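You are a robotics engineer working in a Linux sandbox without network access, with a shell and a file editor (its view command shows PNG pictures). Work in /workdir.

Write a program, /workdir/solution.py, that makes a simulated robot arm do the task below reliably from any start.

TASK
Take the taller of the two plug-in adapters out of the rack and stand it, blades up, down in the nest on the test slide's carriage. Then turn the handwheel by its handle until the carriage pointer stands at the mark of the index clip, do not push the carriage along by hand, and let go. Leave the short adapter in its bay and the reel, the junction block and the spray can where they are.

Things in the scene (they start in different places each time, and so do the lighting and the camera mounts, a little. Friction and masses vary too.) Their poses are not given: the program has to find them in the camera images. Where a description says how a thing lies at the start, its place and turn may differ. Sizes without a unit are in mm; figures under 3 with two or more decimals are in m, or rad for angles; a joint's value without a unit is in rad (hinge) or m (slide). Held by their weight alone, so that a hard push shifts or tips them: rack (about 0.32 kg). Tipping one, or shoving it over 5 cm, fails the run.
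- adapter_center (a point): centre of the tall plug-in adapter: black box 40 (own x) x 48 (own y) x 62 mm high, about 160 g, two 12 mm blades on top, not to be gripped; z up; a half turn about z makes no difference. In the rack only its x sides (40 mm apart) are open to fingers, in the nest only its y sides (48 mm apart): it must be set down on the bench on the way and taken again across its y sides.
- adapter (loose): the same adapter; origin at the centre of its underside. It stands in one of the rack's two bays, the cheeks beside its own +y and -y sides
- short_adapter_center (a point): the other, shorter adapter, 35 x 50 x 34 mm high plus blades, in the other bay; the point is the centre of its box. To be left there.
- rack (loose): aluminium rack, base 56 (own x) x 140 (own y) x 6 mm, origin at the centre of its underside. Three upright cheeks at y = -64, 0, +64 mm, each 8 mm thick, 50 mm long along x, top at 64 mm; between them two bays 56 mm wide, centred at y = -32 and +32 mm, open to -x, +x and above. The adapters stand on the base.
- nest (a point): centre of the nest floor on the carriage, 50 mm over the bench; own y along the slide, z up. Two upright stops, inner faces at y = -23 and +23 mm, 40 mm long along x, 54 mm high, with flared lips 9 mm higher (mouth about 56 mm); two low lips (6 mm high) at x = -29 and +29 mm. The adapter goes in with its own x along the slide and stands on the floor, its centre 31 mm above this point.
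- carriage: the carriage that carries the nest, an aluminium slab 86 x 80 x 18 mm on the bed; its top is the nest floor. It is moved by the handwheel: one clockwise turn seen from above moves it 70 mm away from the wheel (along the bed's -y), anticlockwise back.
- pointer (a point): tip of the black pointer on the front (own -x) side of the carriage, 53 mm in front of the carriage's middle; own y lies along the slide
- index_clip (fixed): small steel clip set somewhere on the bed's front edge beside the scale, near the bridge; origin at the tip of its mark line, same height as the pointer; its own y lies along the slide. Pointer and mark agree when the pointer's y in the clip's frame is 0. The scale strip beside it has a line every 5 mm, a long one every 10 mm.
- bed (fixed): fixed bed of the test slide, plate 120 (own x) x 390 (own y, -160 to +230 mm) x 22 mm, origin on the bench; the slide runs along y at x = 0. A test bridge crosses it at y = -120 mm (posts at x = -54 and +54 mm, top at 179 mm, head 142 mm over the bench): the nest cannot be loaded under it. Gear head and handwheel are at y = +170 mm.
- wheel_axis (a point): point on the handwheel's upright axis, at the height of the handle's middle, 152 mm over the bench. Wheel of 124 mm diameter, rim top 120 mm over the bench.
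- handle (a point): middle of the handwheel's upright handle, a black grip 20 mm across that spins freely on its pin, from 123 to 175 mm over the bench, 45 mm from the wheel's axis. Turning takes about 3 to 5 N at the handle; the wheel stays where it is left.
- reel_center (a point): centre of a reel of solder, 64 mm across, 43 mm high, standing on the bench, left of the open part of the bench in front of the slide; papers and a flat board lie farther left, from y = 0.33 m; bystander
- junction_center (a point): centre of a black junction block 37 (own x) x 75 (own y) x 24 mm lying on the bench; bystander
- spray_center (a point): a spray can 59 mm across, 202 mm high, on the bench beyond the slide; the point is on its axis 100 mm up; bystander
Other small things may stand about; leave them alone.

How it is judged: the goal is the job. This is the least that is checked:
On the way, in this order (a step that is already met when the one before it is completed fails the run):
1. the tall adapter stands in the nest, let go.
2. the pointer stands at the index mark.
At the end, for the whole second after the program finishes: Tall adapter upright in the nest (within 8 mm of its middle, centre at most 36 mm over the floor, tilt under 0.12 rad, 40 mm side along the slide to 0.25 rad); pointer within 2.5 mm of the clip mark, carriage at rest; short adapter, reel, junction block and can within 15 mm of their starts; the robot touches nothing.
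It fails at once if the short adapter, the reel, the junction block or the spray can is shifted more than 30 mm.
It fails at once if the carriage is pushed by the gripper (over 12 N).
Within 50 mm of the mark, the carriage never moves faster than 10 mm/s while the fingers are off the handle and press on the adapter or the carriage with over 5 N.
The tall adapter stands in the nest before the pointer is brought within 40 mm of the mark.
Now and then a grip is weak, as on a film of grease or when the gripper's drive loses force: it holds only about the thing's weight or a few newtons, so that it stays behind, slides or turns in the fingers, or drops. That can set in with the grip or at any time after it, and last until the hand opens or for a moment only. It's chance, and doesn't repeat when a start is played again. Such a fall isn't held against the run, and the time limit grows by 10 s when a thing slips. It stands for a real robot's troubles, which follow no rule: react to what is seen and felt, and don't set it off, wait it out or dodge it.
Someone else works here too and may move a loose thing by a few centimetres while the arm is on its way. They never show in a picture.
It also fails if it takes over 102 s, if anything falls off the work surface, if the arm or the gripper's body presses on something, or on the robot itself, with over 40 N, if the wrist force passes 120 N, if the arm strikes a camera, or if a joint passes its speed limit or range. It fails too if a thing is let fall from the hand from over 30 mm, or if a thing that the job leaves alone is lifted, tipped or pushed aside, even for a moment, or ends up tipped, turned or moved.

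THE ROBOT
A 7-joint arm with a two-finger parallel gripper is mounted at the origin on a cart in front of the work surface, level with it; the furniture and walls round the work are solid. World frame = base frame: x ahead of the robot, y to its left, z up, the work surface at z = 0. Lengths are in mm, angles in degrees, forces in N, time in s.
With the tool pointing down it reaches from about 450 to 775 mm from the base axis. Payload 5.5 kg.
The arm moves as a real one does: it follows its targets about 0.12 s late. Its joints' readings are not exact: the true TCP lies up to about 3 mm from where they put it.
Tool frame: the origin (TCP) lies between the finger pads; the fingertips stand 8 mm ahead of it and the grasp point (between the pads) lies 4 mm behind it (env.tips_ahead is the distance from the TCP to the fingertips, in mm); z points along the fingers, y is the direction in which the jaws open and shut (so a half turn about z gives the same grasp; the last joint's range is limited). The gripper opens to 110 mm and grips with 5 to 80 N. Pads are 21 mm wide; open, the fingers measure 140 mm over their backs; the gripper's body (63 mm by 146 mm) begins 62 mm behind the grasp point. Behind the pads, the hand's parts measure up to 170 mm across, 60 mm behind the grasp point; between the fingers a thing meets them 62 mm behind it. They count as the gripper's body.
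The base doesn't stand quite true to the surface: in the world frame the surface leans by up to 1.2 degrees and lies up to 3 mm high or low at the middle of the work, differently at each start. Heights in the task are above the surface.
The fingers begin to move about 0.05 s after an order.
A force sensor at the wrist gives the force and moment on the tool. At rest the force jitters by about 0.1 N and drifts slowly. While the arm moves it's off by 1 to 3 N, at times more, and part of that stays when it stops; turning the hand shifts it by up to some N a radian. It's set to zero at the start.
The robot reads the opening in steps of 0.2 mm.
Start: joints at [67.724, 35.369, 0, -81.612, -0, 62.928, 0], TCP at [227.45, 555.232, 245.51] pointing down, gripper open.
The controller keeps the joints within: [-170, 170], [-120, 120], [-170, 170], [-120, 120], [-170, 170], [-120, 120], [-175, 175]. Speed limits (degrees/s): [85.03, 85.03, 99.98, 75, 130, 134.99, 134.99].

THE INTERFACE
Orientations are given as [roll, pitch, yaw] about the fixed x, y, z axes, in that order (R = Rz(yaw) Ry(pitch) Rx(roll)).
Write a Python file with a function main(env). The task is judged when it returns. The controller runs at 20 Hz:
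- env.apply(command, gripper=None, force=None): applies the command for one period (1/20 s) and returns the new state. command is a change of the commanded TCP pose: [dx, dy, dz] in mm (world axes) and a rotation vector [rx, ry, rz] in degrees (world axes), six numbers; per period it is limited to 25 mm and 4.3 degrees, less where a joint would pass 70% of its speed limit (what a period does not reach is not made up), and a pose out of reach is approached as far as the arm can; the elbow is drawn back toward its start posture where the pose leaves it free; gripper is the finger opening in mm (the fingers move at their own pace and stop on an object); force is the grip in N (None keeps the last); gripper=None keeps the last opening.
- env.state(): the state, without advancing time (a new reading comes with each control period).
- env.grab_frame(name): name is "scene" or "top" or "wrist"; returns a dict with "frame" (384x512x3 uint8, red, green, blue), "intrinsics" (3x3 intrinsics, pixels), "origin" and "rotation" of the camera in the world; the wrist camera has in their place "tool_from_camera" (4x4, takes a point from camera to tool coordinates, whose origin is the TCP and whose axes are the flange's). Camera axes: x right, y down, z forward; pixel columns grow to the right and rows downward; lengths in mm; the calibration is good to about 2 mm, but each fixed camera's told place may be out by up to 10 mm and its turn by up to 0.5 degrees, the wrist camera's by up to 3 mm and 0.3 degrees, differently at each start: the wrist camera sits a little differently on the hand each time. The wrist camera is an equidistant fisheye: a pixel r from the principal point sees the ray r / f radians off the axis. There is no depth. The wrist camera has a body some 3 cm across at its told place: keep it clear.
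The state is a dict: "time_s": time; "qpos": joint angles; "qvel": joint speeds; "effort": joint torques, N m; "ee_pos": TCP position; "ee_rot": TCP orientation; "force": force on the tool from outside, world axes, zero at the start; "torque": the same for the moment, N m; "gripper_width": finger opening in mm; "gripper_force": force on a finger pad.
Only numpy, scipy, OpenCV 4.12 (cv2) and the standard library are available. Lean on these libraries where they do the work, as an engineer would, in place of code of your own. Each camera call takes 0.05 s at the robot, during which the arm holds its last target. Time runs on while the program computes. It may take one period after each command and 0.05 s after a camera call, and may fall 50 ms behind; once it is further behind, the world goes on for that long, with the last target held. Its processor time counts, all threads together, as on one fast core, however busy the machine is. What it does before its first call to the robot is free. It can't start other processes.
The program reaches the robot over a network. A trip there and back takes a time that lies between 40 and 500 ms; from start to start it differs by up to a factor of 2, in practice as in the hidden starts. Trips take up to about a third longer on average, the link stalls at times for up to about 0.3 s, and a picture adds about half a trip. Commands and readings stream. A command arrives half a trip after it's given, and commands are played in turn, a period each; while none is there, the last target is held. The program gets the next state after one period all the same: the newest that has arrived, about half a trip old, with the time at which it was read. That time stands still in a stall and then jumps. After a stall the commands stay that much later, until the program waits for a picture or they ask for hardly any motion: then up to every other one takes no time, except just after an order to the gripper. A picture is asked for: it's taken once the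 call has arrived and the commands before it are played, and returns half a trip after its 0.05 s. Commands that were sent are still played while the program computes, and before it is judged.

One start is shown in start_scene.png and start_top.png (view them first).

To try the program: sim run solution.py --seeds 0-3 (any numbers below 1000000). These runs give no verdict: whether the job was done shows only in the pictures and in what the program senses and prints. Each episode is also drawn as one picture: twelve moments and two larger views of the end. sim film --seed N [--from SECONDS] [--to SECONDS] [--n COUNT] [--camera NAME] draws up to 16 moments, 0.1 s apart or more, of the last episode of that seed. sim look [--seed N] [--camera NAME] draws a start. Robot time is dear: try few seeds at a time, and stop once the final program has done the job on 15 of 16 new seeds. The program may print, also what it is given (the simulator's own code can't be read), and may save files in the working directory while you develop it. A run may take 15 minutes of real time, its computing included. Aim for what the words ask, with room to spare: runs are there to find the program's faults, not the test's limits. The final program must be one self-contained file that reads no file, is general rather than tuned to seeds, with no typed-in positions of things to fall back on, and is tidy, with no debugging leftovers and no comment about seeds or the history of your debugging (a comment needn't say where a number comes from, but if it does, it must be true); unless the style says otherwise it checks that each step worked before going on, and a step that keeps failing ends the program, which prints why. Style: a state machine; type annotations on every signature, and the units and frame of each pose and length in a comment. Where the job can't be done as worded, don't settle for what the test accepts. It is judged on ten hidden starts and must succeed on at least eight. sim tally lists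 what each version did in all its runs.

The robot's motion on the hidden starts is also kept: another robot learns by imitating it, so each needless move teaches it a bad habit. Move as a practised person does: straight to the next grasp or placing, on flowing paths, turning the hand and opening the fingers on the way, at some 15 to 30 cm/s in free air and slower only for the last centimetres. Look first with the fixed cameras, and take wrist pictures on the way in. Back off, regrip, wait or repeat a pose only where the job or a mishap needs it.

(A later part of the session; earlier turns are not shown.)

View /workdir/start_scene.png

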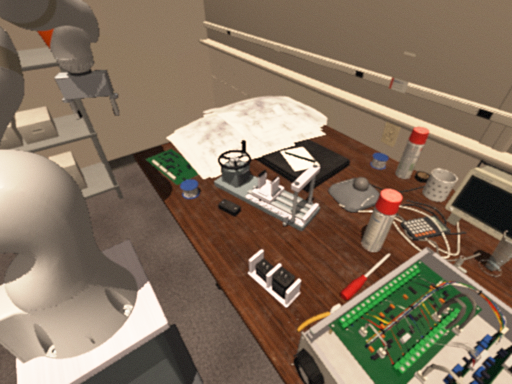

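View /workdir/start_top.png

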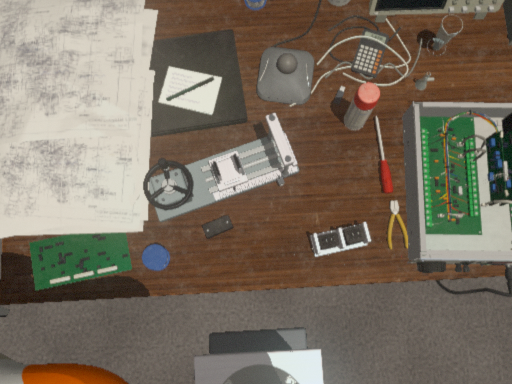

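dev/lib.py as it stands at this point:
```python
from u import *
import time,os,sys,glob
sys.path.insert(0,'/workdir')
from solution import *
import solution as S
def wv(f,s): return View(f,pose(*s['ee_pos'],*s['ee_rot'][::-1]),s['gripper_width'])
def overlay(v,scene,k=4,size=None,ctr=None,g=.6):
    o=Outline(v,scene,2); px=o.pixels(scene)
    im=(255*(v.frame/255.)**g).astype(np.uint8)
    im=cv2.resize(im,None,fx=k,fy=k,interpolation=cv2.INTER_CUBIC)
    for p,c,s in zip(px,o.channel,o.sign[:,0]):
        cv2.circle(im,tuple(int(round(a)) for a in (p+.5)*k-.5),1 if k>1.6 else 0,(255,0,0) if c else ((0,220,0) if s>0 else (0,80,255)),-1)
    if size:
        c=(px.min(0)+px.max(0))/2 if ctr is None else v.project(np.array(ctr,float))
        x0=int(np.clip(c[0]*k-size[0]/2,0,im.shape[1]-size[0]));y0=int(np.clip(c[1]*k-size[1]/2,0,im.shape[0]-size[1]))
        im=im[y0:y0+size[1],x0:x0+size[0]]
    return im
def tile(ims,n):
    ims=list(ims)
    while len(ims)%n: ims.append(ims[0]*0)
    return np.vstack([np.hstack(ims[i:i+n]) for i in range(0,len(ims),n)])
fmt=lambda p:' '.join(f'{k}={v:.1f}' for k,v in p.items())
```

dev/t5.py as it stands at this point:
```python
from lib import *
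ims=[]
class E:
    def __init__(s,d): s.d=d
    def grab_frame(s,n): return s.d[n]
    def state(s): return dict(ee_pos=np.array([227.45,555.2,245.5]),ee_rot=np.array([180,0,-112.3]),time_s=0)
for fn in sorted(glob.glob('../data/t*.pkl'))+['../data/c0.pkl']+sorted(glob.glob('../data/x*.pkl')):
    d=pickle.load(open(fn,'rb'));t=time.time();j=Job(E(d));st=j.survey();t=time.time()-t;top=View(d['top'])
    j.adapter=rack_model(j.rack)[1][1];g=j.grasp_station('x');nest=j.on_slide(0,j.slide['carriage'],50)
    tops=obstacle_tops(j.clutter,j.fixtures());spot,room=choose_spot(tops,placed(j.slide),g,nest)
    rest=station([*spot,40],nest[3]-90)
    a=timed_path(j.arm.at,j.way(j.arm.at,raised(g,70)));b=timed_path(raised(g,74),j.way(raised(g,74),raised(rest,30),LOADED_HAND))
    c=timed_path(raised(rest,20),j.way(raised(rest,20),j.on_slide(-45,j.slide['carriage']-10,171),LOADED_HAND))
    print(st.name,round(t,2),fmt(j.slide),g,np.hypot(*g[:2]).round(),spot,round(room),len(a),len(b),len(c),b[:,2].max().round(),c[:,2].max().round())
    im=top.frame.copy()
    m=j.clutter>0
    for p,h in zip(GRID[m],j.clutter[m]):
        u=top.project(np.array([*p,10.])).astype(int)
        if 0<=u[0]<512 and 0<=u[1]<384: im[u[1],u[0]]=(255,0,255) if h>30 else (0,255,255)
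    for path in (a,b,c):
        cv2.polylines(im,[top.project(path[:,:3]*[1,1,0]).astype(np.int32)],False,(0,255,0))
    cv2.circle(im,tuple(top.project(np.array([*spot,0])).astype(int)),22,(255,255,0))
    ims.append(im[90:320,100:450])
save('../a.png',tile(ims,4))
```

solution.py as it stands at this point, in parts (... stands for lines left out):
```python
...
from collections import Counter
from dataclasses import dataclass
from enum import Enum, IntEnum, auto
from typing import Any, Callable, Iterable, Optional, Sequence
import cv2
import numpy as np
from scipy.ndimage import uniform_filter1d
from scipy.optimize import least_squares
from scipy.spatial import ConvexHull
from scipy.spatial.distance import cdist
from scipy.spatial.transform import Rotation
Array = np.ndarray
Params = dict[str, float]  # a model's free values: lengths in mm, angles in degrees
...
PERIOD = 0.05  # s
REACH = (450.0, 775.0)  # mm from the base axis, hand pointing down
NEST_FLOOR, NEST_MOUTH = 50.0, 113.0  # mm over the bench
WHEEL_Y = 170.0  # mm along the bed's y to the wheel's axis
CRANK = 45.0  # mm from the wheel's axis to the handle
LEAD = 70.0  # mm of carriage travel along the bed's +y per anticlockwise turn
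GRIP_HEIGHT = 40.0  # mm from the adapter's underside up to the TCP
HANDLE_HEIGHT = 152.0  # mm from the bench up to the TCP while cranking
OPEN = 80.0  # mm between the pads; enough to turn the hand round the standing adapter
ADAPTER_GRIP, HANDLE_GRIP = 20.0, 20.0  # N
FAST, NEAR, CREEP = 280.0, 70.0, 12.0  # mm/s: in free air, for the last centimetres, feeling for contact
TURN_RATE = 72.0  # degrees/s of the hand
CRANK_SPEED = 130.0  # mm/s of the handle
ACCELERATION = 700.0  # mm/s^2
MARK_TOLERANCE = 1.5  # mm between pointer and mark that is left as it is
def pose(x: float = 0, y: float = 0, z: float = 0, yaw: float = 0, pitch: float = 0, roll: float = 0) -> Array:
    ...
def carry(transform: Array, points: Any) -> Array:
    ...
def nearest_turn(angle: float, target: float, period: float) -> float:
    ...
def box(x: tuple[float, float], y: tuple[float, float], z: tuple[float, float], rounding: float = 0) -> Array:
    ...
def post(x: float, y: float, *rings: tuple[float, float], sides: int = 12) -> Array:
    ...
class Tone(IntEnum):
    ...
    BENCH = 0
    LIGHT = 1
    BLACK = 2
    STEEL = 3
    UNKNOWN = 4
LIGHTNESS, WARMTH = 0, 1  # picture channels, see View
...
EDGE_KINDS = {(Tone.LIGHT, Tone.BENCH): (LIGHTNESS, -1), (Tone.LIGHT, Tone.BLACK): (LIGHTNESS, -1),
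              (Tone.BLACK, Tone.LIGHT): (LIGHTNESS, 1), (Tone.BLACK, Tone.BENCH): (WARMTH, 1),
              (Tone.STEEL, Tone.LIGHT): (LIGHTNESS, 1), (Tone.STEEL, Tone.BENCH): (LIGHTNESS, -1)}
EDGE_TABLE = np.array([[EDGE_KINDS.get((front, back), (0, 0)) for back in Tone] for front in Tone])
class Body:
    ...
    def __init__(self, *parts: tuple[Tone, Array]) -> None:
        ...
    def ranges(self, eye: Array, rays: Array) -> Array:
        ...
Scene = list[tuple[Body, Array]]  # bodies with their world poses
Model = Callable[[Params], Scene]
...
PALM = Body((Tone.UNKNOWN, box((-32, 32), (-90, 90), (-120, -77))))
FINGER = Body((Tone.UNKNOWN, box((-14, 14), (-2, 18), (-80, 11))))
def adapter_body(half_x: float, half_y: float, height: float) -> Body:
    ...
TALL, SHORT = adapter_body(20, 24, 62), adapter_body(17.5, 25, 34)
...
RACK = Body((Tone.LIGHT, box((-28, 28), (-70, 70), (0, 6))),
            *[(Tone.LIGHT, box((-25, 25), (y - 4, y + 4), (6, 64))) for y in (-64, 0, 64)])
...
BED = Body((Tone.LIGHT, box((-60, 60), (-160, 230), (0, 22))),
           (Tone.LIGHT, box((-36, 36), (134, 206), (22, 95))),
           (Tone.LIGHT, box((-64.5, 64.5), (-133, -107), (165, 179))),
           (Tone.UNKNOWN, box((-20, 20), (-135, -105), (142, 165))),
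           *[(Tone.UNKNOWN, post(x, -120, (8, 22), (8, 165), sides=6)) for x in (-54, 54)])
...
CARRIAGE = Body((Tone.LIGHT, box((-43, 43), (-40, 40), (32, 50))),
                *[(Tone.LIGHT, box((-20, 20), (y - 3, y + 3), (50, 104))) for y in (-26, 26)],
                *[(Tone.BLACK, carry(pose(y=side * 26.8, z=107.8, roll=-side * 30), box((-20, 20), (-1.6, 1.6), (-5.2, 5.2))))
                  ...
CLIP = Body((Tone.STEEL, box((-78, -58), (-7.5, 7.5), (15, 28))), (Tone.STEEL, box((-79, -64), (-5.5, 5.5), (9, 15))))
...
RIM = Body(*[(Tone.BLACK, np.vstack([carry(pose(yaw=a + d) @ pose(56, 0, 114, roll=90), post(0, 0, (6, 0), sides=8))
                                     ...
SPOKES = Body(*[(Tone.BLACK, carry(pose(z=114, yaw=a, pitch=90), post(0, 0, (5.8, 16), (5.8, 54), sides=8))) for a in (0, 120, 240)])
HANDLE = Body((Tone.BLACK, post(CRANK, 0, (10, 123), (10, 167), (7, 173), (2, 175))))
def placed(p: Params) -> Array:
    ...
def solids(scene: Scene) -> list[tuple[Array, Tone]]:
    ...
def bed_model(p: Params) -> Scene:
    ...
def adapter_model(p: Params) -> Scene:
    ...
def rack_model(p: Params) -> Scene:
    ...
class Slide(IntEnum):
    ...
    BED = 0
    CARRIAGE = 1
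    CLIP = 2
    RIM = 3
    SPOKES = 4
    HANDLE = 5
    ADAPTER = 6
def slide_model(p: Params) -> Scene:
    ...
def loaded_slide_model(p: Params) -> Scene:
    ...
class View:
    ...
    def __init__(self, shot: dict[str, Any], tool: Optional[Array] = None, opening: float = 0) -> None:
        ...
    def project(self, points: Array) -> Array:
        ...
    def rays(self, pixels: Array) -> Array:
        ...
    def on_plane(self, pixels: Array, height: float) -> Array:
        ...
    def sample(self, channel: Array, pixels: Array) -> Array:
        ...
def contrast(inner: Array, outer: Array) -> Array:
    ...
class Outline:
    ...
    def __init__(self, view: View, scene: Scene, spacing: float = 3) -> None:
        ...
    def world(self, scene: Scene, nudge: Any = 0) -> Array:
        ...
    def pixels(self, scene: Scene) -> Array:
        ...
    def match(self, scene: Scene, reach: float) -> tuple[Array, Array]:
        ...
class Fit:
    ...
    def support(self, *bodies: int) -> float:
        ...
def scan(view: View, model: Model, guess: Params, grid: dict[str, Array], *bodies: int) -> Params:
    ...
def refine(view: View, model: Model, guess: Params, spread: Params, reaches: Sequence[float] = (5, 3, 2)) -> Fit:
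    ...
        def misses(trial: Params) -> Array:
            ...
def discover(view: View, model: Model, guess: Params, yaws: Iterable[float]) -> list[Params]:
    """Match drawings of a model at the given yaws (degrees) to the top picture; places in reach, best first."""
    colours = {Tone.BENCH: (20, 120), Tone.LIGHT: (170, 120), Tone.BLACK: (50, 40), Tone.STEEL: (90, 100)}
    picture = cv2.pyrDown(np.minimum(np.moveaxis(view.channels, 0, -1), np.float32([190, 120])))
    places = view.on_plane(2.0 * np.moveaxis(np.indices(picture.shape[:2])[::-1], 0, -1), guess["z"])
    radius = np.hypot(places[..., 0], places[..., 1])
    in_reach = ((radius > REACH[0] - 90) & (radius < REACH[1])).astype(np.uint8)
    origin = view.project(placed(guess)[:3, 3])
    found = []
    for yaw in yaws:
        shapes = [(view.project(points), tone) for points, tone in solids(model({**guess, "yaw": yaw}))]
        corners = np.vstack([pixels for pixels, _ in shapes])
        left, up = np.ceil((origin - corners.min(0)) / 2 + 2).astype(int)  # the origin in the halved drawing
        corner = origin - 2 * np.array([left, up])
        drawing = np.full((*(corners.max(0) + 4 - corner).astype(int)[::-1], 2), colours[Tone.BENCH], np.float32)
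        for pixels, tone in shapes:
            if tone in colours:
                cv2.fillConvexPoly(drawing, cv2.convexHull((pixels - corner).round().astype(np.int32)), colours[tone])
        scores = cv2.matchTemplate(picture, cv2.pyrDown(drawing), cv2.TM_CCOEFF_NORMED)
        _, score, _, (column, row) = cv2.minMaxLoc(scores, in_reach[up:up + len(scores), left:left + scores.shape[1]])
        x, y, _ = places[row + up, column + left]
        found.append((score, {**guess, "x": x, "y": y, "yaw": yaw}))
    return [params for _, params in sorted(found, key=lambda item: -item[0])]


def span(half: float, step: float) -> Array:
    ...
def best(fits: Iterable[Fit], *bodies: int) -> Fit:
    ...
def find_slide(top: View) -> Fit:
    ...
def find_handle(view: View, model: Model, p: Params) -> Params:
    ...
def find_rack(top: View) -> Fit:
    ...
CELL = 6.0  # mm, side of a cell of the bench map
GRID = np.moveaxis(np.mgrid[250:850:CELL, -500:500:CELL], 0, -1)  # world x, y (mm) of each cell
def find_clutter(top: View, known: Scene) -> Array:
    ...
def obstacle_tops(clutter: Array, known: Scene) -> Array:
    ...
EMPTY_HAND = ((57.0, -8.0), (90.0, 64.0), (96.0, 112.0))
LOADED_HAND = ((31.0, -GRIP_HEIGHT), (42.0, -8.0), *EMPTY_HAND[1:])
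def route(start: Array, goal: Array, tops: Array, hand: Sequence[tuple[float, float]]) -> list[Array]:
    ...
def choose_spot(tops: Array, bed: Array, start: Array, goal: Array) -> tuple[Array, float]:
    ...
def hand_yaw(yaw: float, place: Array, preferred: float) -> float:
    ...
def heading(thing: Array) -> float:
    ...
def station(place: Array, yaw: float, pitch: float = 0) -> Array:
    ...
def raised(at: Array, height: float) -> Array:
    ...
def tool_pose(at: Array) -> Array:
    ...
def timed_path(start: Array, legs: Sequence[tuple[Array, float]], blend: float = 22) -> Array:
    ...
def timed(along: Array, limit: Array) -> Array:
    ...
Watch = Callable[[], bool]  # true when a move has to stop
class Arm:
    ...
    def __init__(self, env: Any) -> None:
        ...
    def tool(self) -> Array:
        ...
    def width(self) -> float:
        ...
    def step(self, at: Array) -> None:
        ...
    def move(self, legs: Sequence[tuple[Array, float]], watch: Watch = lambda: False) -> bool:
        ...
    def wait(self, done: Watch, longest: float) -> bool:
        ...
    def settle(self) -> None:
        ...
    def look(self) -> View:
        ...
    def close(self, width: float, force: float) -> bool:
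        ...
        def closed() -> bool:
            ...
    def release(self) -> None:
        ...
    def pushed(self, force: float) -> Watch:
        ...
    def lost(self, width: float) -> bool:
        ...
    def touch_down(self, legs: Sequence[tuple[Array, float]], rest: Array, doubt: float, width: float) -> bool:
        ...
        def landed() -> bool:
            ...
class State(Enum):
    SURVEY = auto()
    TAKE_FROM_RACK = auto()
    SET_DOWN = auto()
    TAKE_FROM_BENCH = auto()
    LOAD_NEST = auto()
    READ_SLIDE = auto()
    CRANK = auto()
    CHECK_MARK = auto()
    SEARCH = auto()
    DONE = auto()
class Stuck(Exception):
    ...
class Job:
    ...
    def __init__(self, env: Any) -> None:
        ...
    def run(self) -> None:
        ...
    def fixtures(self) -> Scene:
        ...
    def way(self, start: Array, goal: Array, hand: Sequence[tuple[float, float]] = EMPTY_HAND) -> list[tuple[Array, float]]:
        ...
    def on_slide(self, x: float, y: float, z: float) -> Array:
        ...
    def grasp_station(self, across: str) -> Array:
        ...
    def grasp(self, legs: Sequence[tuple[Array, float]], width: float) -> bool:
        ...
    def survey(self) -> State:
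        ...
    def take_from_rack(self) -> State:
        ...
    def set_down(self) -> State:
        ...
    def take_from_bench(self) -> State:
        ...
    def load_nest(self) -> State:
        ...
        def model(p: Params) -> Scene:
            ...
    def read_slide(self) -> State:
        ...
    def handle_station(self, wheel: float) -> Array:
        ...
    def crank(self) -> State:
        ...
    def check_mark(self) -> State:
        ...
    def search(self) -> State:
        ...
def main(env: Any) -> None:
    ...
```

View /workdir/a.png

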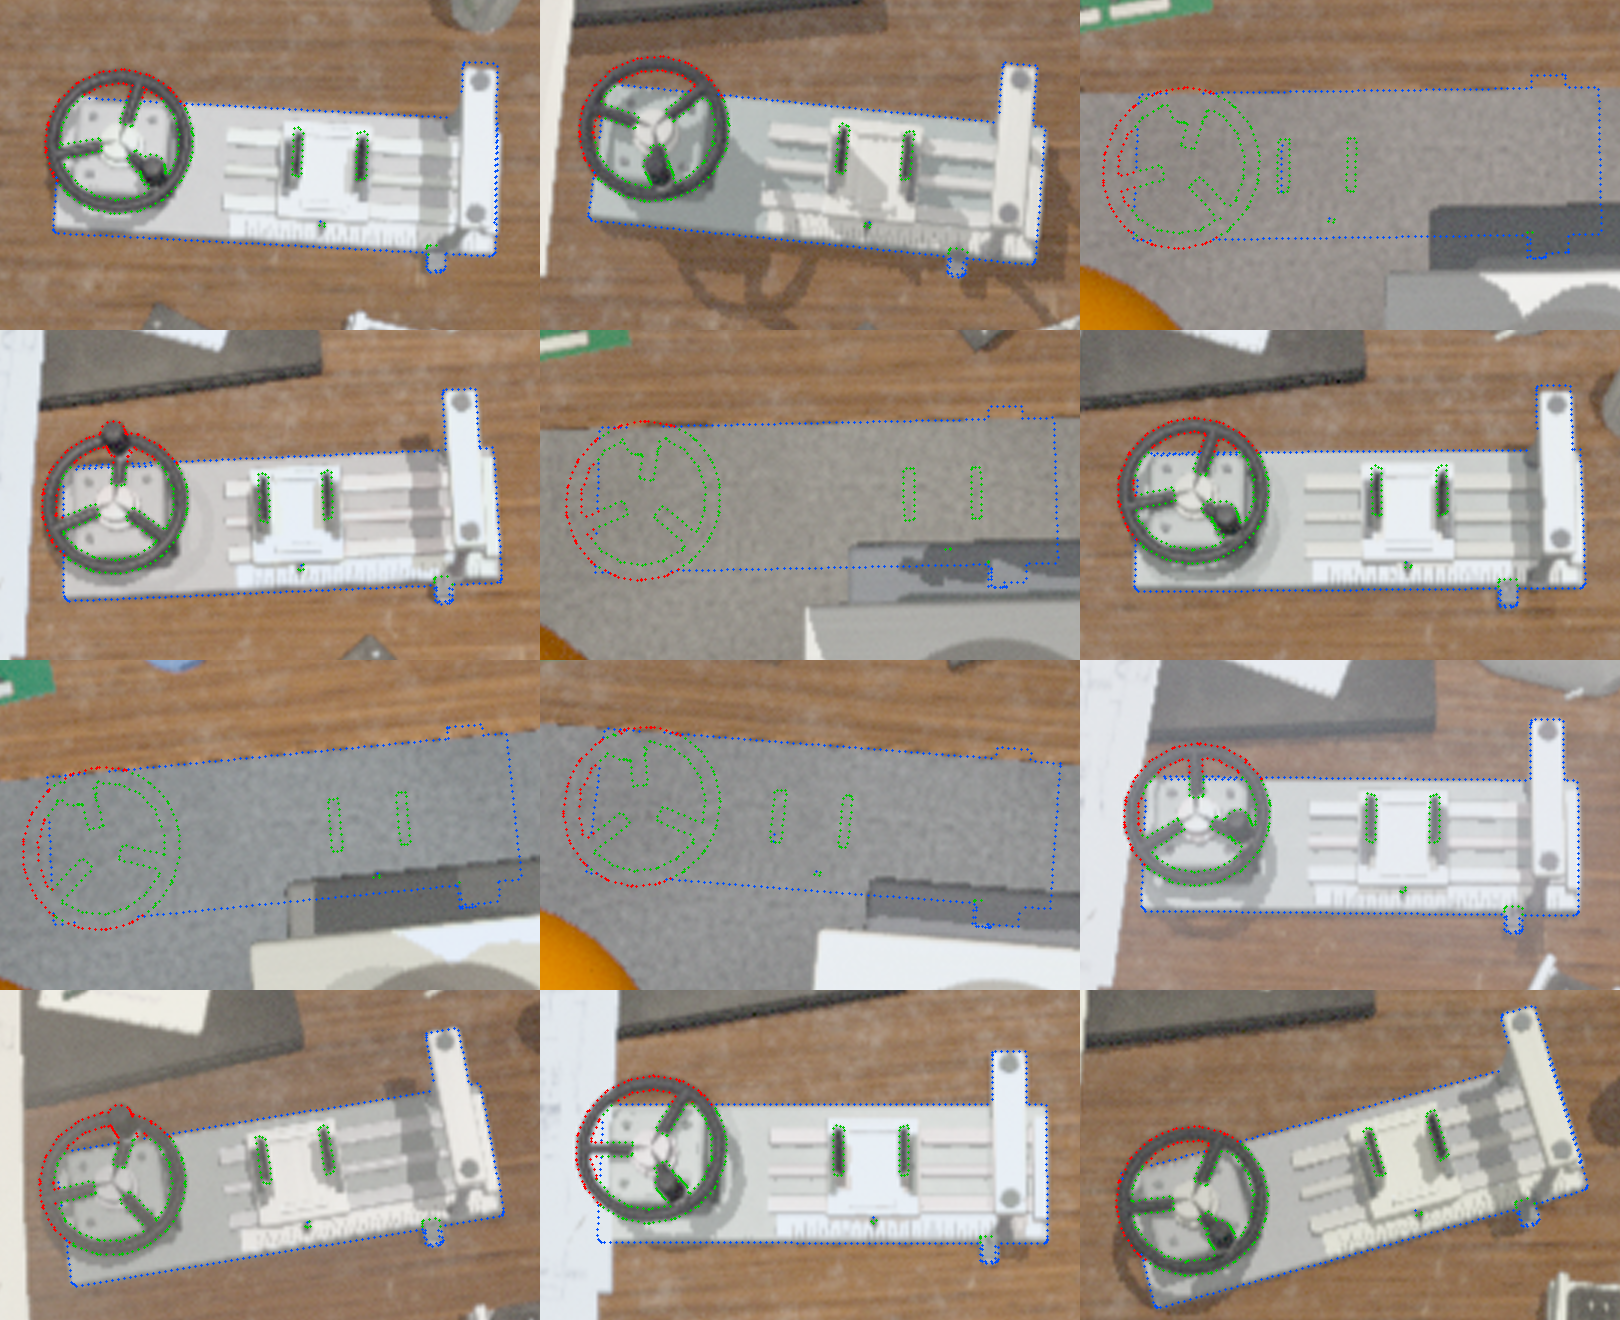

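```bash
cd /workdir; for s in $(seq 100 139); do f=$(sim look --seed $s --camera top | cut -d' ' -f2); cp $f data/l$s.png; done
python3 - <<'E'
s=open('solution.py').read()
s=s.replace('''    radius = np.hypot(places[..., 0], places[..., 1])
    in_reach = ((radius > REACH[0] - 90) & (radius < REACH[1])).astype(np.uint8)
''','''    in_reach = ((places[..., 0] > REACH[0] - 110) & (np.hypot(places[..., 0], places[..., 1]) < REACH[1])).astype(np.uint8)
''')
open('solution.py','w').write(s)
E
cd dev; cat > t6.py <<'E'
from lib import *
c=pickle.load(open('../data/c0.pkl','rb'))['top']
shots=[pickle.load(open(fn,'rb'))['top'] for fn in sorted(glob.glob('../data/t*.pkl'))]+[{**c,'frame':cv2.imread(f)[...,::-1].copy()} for f in sorted(glob.glob('../data/l*.png'))]
for i,sh in enumerate(shots):
    top=View(sh);f=find_slide(top);r=find_rack(top);p=f.params
    ds=discover(top,bed_model,dict(x=612,y=0,z=0,yaw=0,lean_x=0,lean_y=0),span(48,6))
    print(i,[round(p[k]) for k in('x','y','yaw','carriage','clip','wheel')],[round(f.support(b),2) for b in range(6)],[round(r.params[k]) for k in('x','y','yaw')],round(r.support(),2),''.join('+' if abs(d['x']-p['x'])+abs(d['y']-p['y'])<60 else '-' for d in ds))
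E
OMP_NUM_THREADS=1 python3 t6.py
```

```text
0 [557, -75, -2, -6, -107, 224] [0.63, 0.77, 0.82, 0.82, 0.9, 0.8] [391, -168, -14] 0.87 ++++++++----+----
1 [578, -6, -5, -12, -92, 196] [0.94, 0.85, 0.75, 0.89, 0.93, 0.89] [407, -145, 202] 0.88 +++++++++++------
2 [645, 49, 8, -5, -107, 232] [0.65, 0.81, 0.63, 0.83, 0.87, 0.86] [467, -197, 171] 0.83 ++++-+-----------
3 [609, -1, 0, 18, -108, -9] [0.8, 0.81, 0.74, 0.82, 0.88, 0.77] [425, -155, -10] 0.91 ++++++++++++-----
4 [585, 72, -4, 9, -100, 313] [0.72, 0.9, 0.65, 0.79, 0.94, 0.75] [458, -143, 2] 0.83 ++---------------
5 [625, -34, 0, -7, -92, 222] [0.73, 0.75, 0.72, 0.84, 0.77, 0.81] [427, -164, 186] 0.83 ++++++++++-+-----
6 [640, 29, 12, 15, -109, -19] [0.85, 0.84, 0.76, 0.85, 0.85, 0.91] [474, -167, -21] 0.89 ++++++-+-+-------
7 [594, 85, -3, 17, -109, -14] [0.8, 0.84, 0.74, 0.78, 0.97, 0.87] [473, -146, 181] 0.86 ++-+-------------
8 [641, 16, 3, -3, -102, 244] [0.87, 0.81, 0.85, 0.75, 0.9, 0.85] [490, -171, -23] 0.88 +++++++++--------
9 [628, -1, 2, 15, -94, -26] [0.81, 0.78, 0.8, 0.75, 0.88, 0.8] [462, -191, 182] 0.85 +++++++++++------
10 [580, 43, -4, -10, -109, 211] [0.9, 0.91, 0.68, 0.82, 0.93, 0.94] [456, -213, -17] 0.86 +++++++-+----++--
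11 [600, -7, 15, -10, -102, 202] [0.97, 0.91, 0.67, 0.88, 0.87, 0.94] [467, -209, -5] 0.83 ++++++++++-+-----
12 [584, -14, 0, -3, -102, 242] [0.8, 0.66, 0.79, 0.7, 0.75, 0.5] [443, -173, 175] 0.82 ++++++++---------
13 [640, 79, 10, -13, -92, 194] [0.79, 0.81, 0.8, 0.85, 0.89, 0.94] [521, -143, 4] 0.89 ++++-------------
14 [660, 67, 3, -13, -106, 189] [0.59, 0.78, 0.63, 0.84, 0.83, 0.81] [555, -144, 20] 0.91 +++--------------
15 [654, 35, 14, -3, -116, 239] [0.89, 0.82, 0.75, 0.84, 0.91, 0.8] [499, -204, 21] 0.86 ++++++--+--------
16 [546, 59, -9, -1, -98, 249] [0.87, 0.91, 0.7, 0.86, 0.9, 0.71] [402, -220, 179] 0.85 ++++++--+--------
17 [679, 24, 8, 0, -113, 256] [0.76, 0.82, 0.65, 0.76, 0.76, 0.83] [456, -163, 158] 0.86 ++++++++--+------
18 [589, 30, 4, 9, -115, 305] [0.95, 0.79, 0.83, 0.94, 0.94, 0.54] [417, -148, 208] 0.89 +++++++++++-+----
19 [548, 40, 7, 14, -117, -29] [0.98, 0.84, 0.83, 0.85, 0.94, 0.73] [364, -189, -19] 0.8 ++++--+-+--------
20 [638, 55, -4, 1, -113, 268] [0.76, 0.87, 0.74, 0.87, 0.85, 0.75] [502, -121, 25] 0.88 ++---------------
21 [597, -39, 1, 2, -114, 267] [0.79, 0.91, 0.71, 0.84, 0.81, 0.6] [456, -232, 177] 0.85 ++++++++++-------
22 [613, -17, 12, 14, -98, 329] [0.9, 0.94, 0.78, 0.89, 0.97, 0.83] [445, -185, 148] 0.93 +++++++-+-+------
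23 [647, -93, 6, 11, -117, 318] [0.98, 0.97, 0.69, 0.93, 0.88, 0.77] [368, -242, -8] 0.84 +++++++++++---+--
24 [526, -2, -8, 9, -105, 307] [0.99, 0.94, 0.8, 0.87, 0.97, 0.56] [385, -166, 4] 0.91 +++++++++--------
25 [615, 92, 7, 17, -88, -10] [0.51, 0.69, 0.65, 0.83, 0.79, 0.69] [503, -216, 152] 0.71 ++-+--++-+-------
26 [655, -6, 8, -10, -99, 207] [0.82, 0.69, 0.72, 0.91, 0.93, 0.88] [485, -127, -10] 0.87 +++++++++-+---+--
27 [514, 42, 10, 12, -116, 324] [0.89, 0.76, 0.89, 0.77, 0.73, 0.62] [368, -190, -9] 0.81 +++++-+-+-++-----
28 [618, 103, 0, 5, -101, 285] [0.56, 0.81, 0.8, 0.76, 0.85, 0.86] [523, -155, 160] 0.76 ++---------------
29 [660, -41, 1, 14, -111, -32] [0.92, 0.67, 0.71, 0.91, 0.85, 0.86] [481, -150, 159] 0.92 +++++++++-+---+--
30 [581, 12, -1, 5, -118, 285] [0.98, 0.81, 0.72, 0.86, 0.91, 0.75] [386, -205, 23] 0.73 ++++++++++--+----
31 [628, 7, 1, 1, -119, 265] [0.88, 0.73, 0.83, 0.84, 0.82, 0.8] [486, -208, 168] 0.86 +++++++++----+---
32 [546, 58, 9, -13, -102, 192] [0.79, 0.59, 0.85, 0.84, 0.73, 0.81] [468, -157, 19] 0.79 ++++++++-+----+--
33 [683, -32, 14, 12, -96, 324] [0.93, 0.81, 0.74, 0.87, 0.84, 0.83] [516, -192, 35] 0.97 ++++-+--+--------
34 [657, 10, 8, 12, -97, 321] [0.78, 0.76, 0.67, 0.81, 0.84, 0.93] [558, -195, 181] 0.86 +++++++-++----+--
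35 [609, -92, -1, -8, -94, 219] [0.91, 0.84, 0.72, 0.89, 0.97, 0.8] [451, -136, 21] 0.89 ++++++++-+-+-+---
36 [530, 66, 5, 4, -91, 285] [0.91, 0.87, 0.8, 0.83, 0.88, 0.71] [428, -144, 210] 0.85 +++--++----------
37 [660, 14, -3, 9, -96, 306] [0.62, 0.66, 0.75, 0.69, 0.76, 0.75] [463, -191, 151] 0.87 ++++++++++-------
38 [668, -2, 8, 3, -95, 278] [0.84, 0.75, 0.67, 0.83, 0.88, 0.67] [541, -143, 199] 0.89 +++++++++--------
39 [596, 46, 17, 13, -94, 325] [0.71, 0.81, 0.78, 0.92, 0.88, 0.8] [454, -143, 159] 0.88 ++++++-++--------
40 [605, 44, 4, 0, -112, 259] [0.96, 0.84, 0.68, 0.84, 0.94, 0.83] [511, -219, 170] 0.87 ++++++++++++--+--
41 [609, -17, 17, -10, -95, 203] [0.9, 0.88, 0.72, 0.89, 0.97, 0.94] [497, -124, 24] 0.81 +++++----+++-----
42 [679, 13, 22, -10, -113, 205] [0.8, 0.67, 0.69, 0.84, 0.9, 0.94] [446, -200, 187] 0.83 ++++++++---------
43 [645, -4, -5, -2, -89, 251] [0.87, 0.84, 0.8, 0.88, 0.94, 0.57] [487, -235, -12] 0.91 +++++++++-+--+-+-
44 [659, -17, -3, 11, -93, 316] [0.79, 0.72, 0.85, 0.9, 0.94, 0.86] [460, -204, 18] 0.85 ++++++++++-+-----
45 [640, 54, 10, 1, -113, 262] [0.88, 0.69, 0.74, 0.89, 0.97, 0.8] [480, -241, 193] 0.85 ++++++--+--------
46 [643, -45, 6, 14, -96, 326] [0.86, 0.75, 0.72, 0.88, 0.97, 0.77] [434, -113, -28] 0.83 ++++++++-++--+--+
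47 [683, -77, 16, -10, -115, 210] [0.81, 0.81, 0.76, 0.84, 0.97, 0.92] [480, -176, 192] 0.92 +++++++----+-----
48 [676, -83, -1, 15, -103, -30] [0.64, 0.67, 0.82, 0.78, 0.81, 0.58] [520, -123, 157] 0.89 +++++++----------
49 [628, -75, 9, 17, -107, -12] [0.88, 0.78, 0.76, 0.85, 0.88, 0.91] [455, -123, 218] 0.84 ++++++-----------
50 [613, -2, 18, 18, -101, -14] [0.8, 0.78, 0.67, 0.68, 0.79, 0.82] [448, -155, -5] 0.87 ++++++++++-------
51 [546, 80, -5, 11, -96, 321] [0.76, 0.9, 0.8, 0.79, 0.81, 0.67] [504, -218, 169] 0.86 ++++---+---------
```

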